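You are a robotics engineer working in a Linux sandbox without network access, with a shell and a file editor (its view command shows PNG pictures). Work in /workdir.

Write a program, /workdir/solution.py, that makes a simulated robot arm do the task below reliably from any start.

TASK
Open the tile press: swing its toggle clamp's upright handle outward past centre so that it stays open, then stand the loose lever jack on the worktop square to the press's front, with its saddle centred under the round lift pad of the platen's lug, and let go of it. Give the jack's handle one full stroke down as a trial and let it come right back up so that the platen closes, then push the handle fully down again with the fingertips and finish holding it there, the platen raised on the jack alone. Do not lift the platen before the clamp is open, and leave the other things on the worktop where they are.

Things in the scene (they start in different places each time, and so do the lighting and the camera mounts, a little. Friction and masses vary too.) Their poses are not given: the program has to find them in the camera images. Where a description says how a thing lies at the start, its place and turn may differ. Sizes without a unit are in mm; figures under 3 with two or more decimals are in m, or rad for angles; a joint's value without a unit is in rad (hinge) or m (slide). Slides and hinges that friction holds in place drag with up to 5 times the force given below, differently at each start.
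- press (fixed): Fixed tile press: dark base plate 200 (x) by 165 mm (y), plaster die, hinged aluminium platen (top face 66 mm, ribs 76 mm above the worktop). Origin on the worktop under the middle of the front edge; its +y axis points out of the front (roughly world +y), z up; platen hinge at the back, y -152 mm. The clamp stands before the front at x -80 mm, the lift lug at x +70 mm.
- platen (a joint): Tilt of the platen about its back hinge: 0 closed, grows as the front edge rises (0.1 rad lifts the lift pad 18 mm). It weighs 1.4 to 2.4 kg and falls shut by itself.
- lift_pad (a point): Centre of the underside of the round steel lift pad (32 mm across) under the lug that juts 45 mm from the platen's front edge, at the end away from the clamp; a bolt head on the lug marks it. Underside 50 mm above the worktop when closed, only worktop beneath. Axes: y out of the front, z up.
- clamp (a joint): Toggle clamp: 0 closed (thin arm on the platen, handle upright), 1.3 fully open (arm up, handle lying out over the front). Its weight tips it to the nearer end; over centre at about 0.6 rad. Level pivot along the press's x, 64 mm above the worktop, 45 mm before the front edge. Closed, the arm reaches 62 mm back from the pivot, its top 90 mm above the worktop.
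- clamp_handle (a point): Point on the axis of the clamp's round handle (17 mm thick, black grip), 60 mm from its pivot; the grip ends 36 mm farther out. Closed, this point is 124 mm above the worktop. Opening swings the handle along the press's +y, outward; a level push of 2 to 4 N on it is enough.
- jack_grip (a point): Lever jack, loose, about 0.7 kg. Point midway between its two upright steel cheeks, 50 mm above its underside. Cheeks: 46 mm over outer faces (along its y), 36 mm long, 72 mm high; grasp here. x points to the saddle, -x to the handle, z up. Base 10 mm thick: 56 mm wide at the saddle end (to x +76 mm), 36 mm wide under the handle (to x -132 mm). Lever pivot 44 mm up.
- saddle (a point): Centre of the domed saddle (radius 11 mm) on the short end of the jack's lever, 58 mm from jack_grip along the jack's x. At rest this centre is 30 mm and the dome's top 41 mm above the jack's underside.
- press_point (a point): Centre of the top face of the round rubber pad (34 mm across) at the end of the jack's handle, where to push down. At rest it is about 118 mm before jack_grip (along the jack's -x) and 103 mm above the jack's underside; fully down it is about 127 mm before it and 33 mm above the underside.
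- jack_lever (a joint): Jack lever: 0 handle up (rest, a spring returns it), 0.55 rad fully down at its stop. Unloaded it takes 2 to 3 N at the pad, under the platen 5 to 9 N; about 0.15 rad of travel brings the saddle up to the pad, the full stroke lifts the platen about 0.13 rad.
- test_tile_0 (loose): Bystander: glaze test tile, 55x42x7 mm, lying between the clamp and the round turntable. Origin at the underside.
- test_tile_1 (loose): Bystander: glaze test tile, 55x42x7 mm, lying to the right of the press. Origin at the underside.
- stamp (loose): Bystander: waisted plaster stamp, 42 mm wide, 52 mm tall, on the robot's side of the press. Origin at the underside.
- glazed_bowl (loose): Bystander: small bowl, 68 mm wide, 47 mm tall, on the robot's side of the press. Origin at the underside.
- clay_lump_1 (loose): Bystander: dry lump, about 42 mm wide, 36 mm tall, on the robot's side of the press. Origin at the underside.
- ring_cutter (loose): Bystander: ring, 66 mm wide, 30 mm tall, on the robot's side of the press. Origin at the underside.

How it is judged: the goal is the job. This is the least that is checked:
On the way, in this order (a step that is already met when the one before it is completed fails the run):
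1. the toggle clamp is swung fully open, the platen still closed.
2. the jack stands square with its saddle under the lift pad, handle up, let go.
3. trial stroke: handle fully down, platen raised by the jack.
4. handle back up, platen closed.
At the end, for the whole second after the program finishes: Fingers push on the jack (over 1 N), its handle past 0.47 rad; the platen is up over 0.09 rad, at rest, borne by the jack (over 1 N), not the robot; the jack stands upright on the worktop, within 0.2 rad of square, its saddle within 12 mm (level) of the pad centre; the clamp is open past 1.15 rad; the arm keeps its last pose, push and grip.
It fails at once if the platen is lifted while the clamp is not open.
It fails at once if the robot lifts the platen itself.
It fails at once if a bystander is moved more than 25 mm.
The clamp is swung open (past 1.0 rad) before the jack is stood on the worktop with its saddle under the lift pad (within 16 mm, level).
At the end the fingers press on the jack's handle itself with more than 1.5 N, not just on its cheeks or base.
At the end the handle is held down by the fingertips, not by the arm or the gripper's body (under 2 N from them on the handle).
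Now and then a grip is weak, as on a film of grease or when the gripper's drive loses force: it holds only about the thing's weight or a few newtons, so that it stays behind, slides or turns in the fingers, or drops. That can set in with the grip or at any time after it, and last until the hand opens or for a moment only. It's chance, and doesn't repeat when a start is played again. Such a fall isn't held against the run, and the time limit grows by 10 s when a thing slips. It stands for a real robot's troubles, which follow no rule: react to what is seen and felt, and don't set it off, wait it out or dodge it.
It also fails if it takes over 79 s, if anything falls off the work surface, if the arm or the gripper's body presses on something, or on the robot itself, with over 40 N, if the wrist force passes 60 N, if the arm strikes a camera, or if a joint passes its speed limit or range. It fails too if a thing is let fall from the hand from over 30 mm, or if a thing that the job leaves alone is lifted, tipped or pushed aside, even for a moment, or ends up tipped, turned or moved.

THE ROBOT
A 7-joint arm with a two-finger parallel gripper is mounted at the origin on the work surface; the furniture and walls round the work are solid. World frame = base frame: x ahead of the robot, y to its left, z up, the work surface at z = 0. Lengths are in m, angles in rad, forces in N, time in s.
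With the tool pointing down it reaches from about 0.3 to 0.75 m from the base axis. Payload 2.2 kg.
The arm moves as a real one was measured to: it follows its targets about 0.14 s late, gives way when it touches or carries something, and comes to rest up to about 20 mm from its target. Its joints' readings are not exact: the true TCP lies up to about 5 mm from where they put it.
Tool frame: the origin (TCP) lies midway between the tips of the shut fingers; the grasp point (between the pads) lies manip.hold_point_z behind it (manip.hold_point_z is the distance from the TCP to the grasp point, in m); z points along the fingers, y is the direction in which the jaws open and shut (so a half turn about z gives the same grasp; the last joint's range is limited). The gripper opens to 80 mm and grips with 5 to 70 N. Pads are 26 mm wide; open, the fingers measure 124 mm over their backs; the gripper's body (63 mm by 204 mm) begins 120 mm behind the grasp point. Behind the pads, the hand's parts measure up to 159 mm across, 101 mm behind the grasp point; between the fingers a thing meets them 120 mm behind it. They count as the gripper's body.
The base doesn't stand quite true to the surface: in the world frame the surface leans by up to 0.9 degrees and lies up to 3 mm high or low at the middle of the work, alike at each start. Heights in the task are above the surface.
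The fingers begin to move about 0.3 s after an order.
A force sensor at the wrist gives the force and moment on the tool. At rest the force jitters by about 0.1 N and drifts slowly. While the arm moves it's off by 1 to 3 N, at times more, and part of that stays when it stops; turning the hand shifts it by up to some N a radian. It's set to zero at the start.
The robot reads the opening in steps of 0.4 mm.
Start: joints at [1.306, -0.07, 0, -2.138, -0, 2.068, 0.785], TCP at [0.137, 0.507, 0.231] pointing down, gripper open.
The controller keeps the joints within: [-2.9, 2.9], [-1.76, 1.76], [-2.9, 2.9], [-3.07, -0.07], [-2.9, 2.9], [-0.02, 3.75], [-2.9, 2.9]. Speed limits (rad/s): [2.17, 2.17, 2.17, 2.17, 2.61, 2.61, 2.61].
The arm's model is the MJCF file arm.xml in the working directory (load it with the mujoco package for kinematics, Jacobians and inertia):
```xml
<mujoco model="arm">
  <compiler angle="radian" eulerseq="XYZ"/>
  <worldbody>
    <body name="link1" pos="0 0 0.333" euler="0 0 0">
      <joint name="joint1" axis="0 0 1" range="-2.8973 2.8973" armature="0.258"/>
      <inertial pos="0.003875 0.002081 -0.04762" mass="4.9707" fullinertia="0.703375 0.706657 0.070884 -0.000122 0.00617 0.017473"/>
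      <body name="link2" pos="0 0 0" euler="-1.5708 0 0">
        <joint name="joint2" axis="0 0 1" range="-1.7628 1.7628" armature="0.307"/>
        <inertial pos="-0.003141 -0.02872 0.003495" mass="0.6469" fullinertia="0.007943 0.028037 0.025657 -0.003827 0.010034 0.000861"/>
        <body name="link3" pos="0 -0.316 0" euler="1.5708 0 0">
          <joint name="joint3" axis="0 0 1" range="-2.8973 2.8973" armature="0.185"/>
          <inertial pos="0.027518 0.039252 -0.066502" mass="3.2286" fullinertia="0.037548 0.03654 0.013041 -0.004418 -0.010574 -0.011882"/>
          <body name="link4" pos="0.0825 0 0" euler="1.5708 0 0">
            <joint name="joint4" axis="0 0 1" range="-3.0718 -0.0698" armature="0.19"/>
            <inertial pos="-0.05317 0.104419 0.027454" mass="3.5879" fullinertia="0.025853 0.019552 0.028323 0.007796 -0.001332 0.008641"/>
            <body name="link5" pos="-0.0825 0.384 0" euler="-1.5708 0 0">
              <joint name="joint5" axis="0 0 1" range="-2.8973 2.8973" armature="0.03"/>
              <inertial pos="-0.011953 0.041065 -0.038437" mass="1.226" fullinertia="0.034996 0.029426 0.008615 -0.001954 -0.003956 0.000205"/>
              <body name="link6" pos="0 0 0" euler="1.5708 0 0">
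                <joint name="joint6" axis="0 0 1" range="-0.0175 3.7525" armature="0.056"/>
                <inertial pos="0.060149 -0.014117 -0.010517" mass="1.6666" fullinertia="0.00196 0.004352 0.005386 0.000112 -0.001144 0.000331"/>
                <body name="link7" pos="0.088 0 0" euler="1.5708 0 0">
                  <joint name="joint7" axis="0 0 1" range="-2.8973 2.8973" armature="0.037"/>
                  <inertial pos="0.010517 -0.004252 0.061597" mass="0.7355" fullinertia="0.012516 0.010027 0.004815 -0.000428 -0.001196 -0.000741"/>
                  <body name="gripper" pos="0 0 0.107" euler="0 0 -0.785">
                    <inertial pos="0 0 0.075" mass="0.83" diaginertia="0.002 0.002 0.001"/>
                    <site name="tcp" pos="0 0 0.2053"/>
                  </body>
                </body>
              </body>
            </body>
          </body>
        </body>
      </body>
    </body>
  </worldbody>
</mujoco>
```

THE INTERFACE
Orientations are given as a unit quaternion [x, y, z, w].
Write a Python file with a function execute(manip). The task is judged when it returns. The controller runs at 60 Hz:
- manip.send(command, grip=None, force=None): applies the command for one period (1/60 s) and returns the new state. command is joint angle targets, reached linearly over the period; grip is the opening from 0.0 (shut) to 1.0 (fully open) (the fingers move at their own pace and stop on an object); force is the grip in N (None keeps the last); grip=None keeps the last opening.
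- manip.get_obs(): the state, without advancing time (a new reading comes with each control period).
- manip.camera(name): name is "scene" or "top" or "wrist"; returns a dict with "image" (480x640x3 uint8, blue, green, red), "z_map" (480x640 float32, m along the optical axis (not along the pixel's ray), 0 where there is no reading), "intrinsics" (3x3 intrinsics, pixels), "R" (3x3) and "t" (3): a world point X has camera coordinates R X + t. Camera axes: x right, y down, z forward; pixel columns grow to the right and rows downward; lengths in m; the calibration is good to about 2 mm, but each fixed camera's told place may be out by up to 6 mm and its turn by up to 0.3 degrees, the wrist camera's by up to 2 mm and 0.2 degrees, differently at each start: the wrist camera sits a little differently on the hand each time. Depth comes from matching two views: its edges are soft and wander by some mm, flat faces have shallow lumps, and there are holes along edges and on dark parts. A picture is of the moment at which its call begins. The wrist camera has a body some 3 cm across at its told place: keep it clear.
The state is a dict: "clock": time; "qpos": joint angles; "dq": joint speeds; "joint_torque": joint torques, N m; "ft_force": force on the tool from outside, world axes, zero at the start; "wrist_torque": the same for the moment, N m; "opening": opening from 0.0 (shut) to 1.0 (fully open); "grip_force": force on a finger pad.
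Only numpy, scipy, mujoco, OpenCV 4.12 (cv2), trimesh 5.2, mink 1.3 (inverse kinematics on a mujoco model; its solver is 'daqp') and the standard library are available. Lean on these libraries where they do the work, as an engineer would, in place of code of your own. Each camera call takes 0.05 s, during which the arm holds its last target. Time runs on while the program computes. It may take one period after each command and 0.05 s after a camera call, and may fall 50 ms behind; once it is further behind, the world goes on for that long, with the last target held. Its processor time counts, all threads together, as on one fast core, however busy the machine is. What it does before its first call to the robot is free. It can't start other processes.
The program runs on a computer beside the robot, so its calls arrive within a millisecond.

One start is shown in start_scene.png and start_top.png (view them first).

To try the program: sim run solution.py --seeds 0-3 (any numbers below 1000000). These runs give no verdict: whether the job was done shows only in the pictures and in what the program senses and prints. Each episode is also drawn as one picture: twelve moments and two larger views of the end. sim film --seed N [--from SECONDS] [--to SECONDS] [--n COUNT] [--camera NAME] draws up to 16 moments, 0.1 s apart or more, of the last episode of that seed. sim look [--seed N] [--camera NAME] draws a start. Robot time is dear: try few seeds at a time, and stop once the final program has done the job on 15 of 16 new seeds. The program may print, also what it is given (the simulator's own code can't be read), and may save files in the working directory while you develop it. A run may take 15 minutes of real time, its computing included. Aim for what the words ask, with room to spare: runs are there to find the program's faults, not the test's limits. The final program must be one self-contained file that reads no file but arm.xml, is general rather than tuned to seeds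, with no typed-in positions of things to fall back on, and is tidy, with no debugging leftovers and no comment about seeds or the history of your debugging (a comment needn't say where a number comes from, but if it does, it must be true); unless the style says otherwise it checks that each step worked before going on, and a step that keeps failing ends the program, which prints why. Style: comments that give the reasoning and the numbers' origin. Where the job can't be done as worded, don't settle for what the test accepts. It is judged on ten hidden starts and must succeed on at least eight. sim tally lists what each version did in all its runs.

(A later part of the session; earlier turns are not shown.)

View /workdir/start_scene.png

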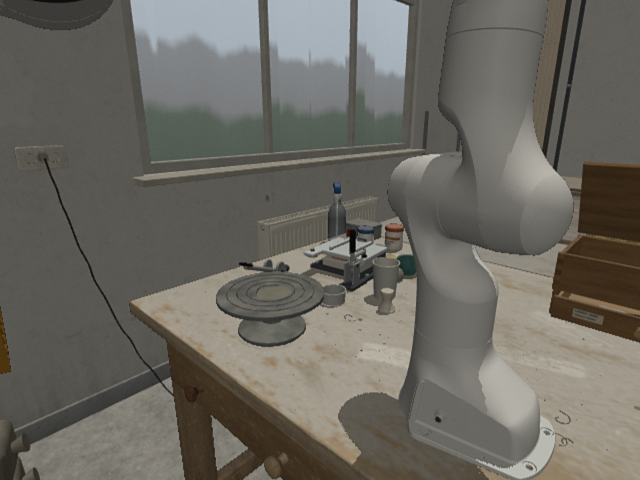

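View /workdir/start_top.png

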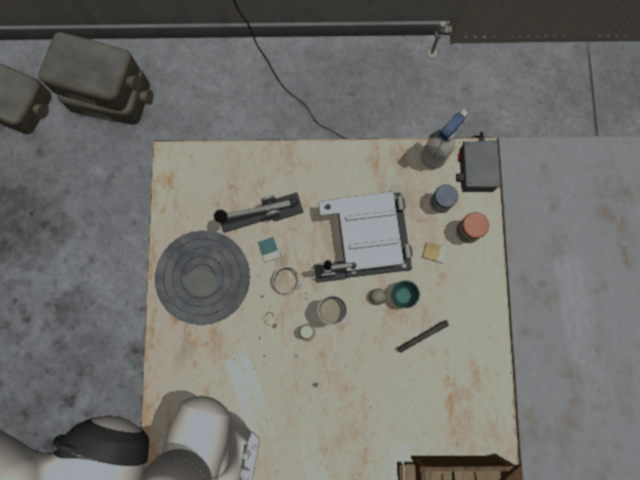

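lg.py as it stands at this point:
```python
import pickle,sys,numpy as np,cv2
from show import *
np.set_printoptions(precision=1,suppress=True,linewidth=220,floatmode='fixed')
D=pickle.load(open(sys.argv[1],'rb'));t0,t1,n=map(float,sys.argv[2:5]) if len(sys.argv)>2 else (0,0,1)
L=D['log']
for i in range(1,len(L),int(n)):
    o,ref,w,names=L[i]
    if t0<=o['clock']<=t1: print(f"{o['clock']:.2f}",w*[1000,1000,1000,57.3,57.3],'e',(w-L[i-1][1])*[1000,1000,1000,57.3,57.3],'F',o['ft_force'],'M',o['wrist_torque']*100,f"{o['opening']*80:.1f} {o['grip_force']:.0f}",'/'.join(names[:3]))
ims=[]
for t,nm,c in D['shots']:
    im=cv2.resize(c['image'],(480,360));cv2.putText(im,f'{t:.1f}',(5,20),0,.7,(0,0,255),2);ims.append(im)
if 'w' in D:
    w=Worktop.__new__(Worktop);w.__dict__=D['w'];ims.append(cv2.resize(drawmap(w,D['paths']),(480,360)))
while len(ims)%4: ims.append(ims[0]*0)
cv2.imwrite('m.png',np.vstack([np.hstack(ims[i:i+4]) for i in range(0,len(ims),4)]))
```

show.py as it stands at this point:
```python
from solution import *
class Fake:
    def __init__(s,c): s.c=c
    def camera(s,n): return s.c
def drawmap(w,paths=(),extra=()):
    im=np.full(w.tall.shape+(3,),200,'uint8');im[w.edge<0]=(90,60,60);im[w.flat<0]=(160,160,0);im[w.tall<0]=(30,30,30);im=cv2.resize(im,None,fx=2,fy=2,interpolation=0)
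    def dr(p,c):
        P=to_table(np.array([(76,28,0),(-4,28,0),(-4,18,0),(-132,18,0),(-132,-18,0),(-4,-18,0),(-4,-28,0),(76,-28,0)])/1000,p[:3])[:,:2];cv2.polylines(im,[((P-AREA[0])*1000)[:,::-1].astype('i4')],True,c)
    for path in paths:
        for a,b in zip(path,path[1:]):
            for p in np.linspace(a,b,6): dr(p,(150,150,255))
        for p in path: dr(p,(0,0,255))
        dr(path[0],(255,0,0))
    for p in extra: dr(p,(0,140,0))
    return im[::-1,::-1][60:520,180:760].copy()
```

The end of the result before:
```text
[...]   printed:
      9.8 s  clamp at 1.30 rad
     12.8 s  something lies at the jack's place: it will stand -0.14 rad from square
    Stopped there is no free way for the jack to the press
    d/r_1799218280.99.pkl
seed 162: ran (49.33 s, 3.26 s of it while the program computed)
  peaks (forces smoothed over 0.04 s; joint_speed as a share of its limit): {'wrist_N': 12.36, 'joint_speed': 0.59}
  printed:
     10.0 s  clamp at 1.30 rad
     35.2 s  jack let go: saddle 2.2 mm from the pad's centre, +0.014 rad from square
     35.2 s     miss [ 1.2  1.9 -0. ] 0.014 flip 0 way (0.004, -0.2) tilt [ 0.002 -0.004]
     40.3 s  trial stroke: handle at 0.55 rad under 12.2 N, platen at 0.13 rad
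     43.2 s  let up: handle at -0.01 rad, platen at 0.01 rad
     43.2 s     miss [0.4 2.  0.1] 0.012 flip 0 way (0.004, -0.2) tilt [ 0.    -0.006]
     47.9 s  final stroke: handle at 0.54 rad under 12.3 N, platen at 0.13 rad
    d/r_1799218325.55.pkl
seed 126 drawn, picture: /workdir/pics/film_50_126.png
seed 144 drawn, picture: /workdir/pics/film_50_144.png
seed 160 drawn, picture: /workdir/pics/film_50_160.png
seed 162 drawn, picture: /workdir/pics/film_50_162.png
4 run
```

```bash
cd /workdir; python lg.py d/r_1799218322.72.pkl 13 19 10 | cut -c1-170; cp m.png m0.png; python lg.py d/r_1799218325.55.pkl; cp m.png m1.png; cat > t9.py <<'E'
from show import *
import pickle,sys
np.set_printoptions(precision=3,suppress=True,linewidth=200)
pf = Finder("press", press_shape, 0.21, np.radians(np.arange(-30, 31, 3)));jf=Finder("jack", jack_shape, 0.16, np.radians(np.arange(0, 360, 6)))
S=pickle.load(open(sys.argv[1],'rb'))['shots'];top=View(Fake(S[0][2]),'top');V=[View(Fake(s[2]),'wrist') for s in S[1:6]]
p0=pf.find(search_map(top));j=jf.find(slender_things(top,p0));p=centre_on_bolt(V[3],fit(V[1].points,press_shape,p0));j=fit(V[4].points,jack_shape,np.r_[j,0,0,0])
w=Worktop(top,V[:3]+[V[4],V[3]],j);sk,wi=choose_stance(w,p);f=stance(p,sk);j[2]=f[2]+wrap(j[2]-f[2]);g=drawn_back(f,APPROACH,wi[1]);print(sk,wi,j,w.clearance(w.tall,g,HELD_OUTLINE))
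try: path=w.route(j[:3],g,np.array([-9,9]));print(path)
except Failure as e: print(e);path=np.array([j[:3],g])
im=drawmap(w,[path],[f]);cv2.imwrite('m.png',np.hstack([cv2.resize(im,(640,480)),S[4][2]['image'],S[1][2]['image']]))
E
python t9.py d/r_1799218280.99.pkl
```

View /workdir/m.png

View /workdir/m0.png

View /workdir/m1.png

```text
13.12 [529.2  10.0 159.4  66.1   0.1] e [-0.8  0.0 -0.6  0.1  0.1] F [0.1 0.1 0.1] M [ 1.6 -1.9 -0.6] 80.1 0 hold/fingers/grasp
13.28 [529.6  10.0 159.6  66.1   0.1] e [-0.4  0.0 -0.4  0.1  0.1] F [ 0.0 -0.4  0.0] M [-2.6 -0.5 -0.0] 73.7 0 hold/fingers/grasp
13.45 [529.7  10.1 159.7  66.1   0.1] e [-0.3  0.1 -0.3  0.1  0.1] F [ 0.0 -0.2  0.2] M [-0.8 -1.6  0.6] 58.0 0 hold/fingers/grasp
13.62 [529.8  10.0 159.7  66.1   0.0] e [-0.2 -0.0 -0.3  0.1  0.0] F [-0.1 -0.1  0.2] M [-1.1 -2.2  0.3] 41.1 0 hold/fingers/grasp
13.78 [529.9   9.9 159.7  66.1   0.0] e [-0.1 -0.1 -0.3  0.1  0.0] F [ 0.0 -0.2  0.1] M [-1.4 -0.7 -0.5] 30.4 0 hold/fingers/grasp
13.95 [530.0   9.9 159.8  66.0  -0.0] e [ 0.0 -0.1 -0.2  0.0 -0.0] F [-0.0 -0.1  0.1] M [-0.8 -1.4 -0.5] 30.1 0 move/grasp/drag_clear
14.12 [530.4  10.5 160.2  65.8  -0.0] e [ 0.1 -0.7  0.2 -0.2 -0.0] F [-0.5 -1.2 -0.8] M [-12.2   2.0  -1.6] 30.1 0 move/grasp/drag_clear
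14.28 [533.0  20.8 161.4  65.8  -0.1] e [-0.5 -1.2  1.4 -0.1 -0.1] F [-0.6 -1.4 -0.1] M [-6.9  4.4  0.6] 30.1 0 move/grasp/drag_clear
14.45 [538.7  38.7 160.3  65.5  -0.0] e [-0.4 -1.9  0.3 -0.0 -0.0] F [ 0.0 -0.7  0.2] M [-0.3 -3.3 -0.8] 30.1 0 move/grasp/drag_clear
14.62 [544.5  57.6 160.0  65.3  -0.0] e [-0.3 -2.2  0.0 -0.0 -0.0] F [-0.1 -0.1  1.0] M [ 0.4 -1.4 -0.3] 30.1 0 move/grasp/drag_clear
14.78 [548.5  74.7 157.7  65.1   0.0] e [-0.9 -0.5  1.7 -0.0  0.0] F [0.1 0.4 0.9] M [10.5  0.5  0.1] 30.1 0 move/grasp/drag_clear
14.95 [551.1  79.1 143.2  65.0  -0.0] e [ 0.5 -0.2  2.8 -0.0 -0.0] F [0.3 0.7 0.1] M [ 0.3 -2.2  0.5] 30.1 0 move/grasp/drag_clear
15.12 [550.7  78.7 122.0  65.0   0.0] e [ 0.1 -0.6  1.7 -0.1  0.0] F [ 0.1  0.3 -0.2] M [-2.6 -1.3 -2.1] 30.1 0 move/grasp/drag_clear
15.28 [550.7  79.1 102.8  65.0   0.0] e [ 0.1 -0.2  2.4 -0.0  0.0] F [-0.4  0.1  0.8] M [-1.1 -0.6  0.5] 30.1 0 move/grasp/drag_clear
15.45 [550.6  79.0  82.5  65.0   0.0] e [-0.0 -0.3  2.1 -0.1  0.0] F [-0.1  0.0  0.5] M [-2.0 -0.5  0.7] 30.1 0 move/grasp/drag_clear
15.62 [550.7  79.1  65.9  65.0   0.0] e [ 0.1 -0.3  0.3 -0.1  0.0] F [ 0.2 -0.5 -0.5] M [-0.5 -0.5  0.5] 30.1 0 move/grasp/drag_clear
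15.78 [550.8  79.0  62.6  65.0   0.0] e [ 0.2 -0.3  0.1 -0.1  0.0] F [ 0.0 -0.2 -0.0] M [-1.5  0.2 -0.6] 30.1 0 move/grasp/drag_clear
15.95 [550.8  79.1  62.6  65.0   0.0] e [ 0.2 -0.3  0.2 -0.1  0.0] F [ 0.0 -0.2  0.1] M [-1.5 -1.1 -0.4] 30.1 0 hold/fingers/grasp
16.12 [550.7  79.2  62.6  65.0   0.0] e [ 0.1 -0.1  0.2 -0.1  0.0] F [ 0.1 -0.2  0.2] M [-0.1 -2.5  0.1] 30.1 0 hold/fingers/grasp
16.28 [550.7  79.3  62.6  65.0   0.0] e [ 0.1 -0.1  0.2 -0.1  0.0] F [-0.0 -0.2 -0.0] M [-1.7 -1.6 -0.8] 19.3 0 hold/fingers/grasp
16.45 [550.8  79.4  62.6  65.0  -0.0] e [ 0.2  0.0  0.2 -0.0 -0.0] F [ 0.3 -1.0  0.6] M [-33.5  -8.1   0.9] 7.9 65 hold/fingers/grasp
16.62 [550.8  79.4  62.6  65.0  -0.0] e [ 0.2  0.0  0.2 -0.0 -0.0] F [ 0.0 -1.1  0.6] M [-34.3  -3.1  -1.0] 7.9 65 move/drag_clear/move_jack
16.78 [550.8  79.4  62.6  65.1  -0.0] e [-0.5  0.3  0.1  0.1 -0.0] F [-0.7 -0.7  2.1] M [-24.3  16.9  -2.9] 7.9 65 move/drag_clear/move_jack
16.95 [553.1  78.8  62.6  65.2   0.0] e [-3.1  1.5  0.2  0.1  0.0] F [-2.8  0.7  2.0] M [ 21.7  76.1 -12.6] 7.9 65 move/drag_clear/move_jack
17.12 [562.3  75.7  62.6  65.1  -0.1] e [-1.6  1.2  0.1  0.0 -0.1] F [-2.1  0.7  2.1] M [ 22.8  61.1 -11.1] 7.9 65 move/drag_clear/move_jack
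17.28 [570.6  72.5  62.6  65.0  -0.1] e [-1.1  0.9  0.1 -0.0 -0.1] F [-2.7  0.6  2.5] M [19.2 67.1 -9.7] 7.9 65 move/drag_clear/move_jack
17.45 [578.3  69.8  62.6  65.0  -0.1] e [-1.2  1.0  0.2 -0.0 -0.1] F [-2.2  0.8  2.4] M [ 22.6  68.9 -10.9] 7.9 65 move/drag_clear/move_jack
17.62 [586.4  66.8  62.6  65.0  -0.1] e [-0.9  0.8  0.1 -0.1 -0.1] F [-2.0  0.8  2.4] M [ 18.5  67.7 -10.4] 7.9 65 move/drag_clear/move_jack
17.78 [592.5  64.8  62.6  65.0  -0.2] e [ 0.3  0.5  0.2 -0.1 -0.2] F [-1.7  0.3  2.5] M [14.1 60.0 -9.6] 7.9 65 move/drag_clear/move_jack
17.95 [593.1  64.6  62.6  65.0  -0.2] e [ 0.2  0.6  0.2 -0.1 -0.2] F [-2.3 -0.0  2.5] M [ 2.0 66.8 -8.9] 7.9 65 move/drag_clear/move_jack
18.12 [593.1  64.6  62.6  65.0  -0.2] e [ 0.2  0.6  0.2 -0.1 -0.2] F [-2.1  0.1  2.5] M [-0.9 62.6 -9.5] 7.9 65 hold/fingers/let_go
18.28 [593.1  64.5  62.6  65.0  -0.1] e [ 0.3  0.6  0.2 -0.1 -0.1] F [-2.2  1.1  2.6] M [30.4 65.5 -8.5] 8.6 39 hold/fingers/let_go
18.45 [593.2  64.1  62.6  65.1  -0.0] e [ 0.3  0.1  0.1  0.1 -0.0] F [-0.2 -0.2  0.0] M [-1.0 -0.0 -0.4] 21.8 0 hold/fingers/let_go
18.62 [593.2  64.0  62.6  65.1  -0.0] e [ 0.3  0.1  0.1  0.1 -0.0] F [-0.2 -0.1 -0.0] M [-2.2  0.3  0.9] 29.7 0 hold/fingers/let_go
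18.78 [593.1  64.0  62.5  65.1  -0.0] e [ 0.2  0.1  0.0  0.1 -0.0] F [-0.2 -0.2 -0.0] M [-1.5  0.8  0.8] 30.1 0 move/rise/let_go
18.95 [593.7  63.8  64.2  65.1  -0.0] e [ 0.8 -0.1 -3.6  0.1 -0.0] F [ 0.4 -0.5 -1.6] M [-1.6  0.1 -1.9] 30.1 0 move/rise/let_go
-0.14 (0.042, 0) [ 0.625 -0.022 -0.775  0.     0.003 -0.003] -0.001
there is no free way for the jack to the press
```

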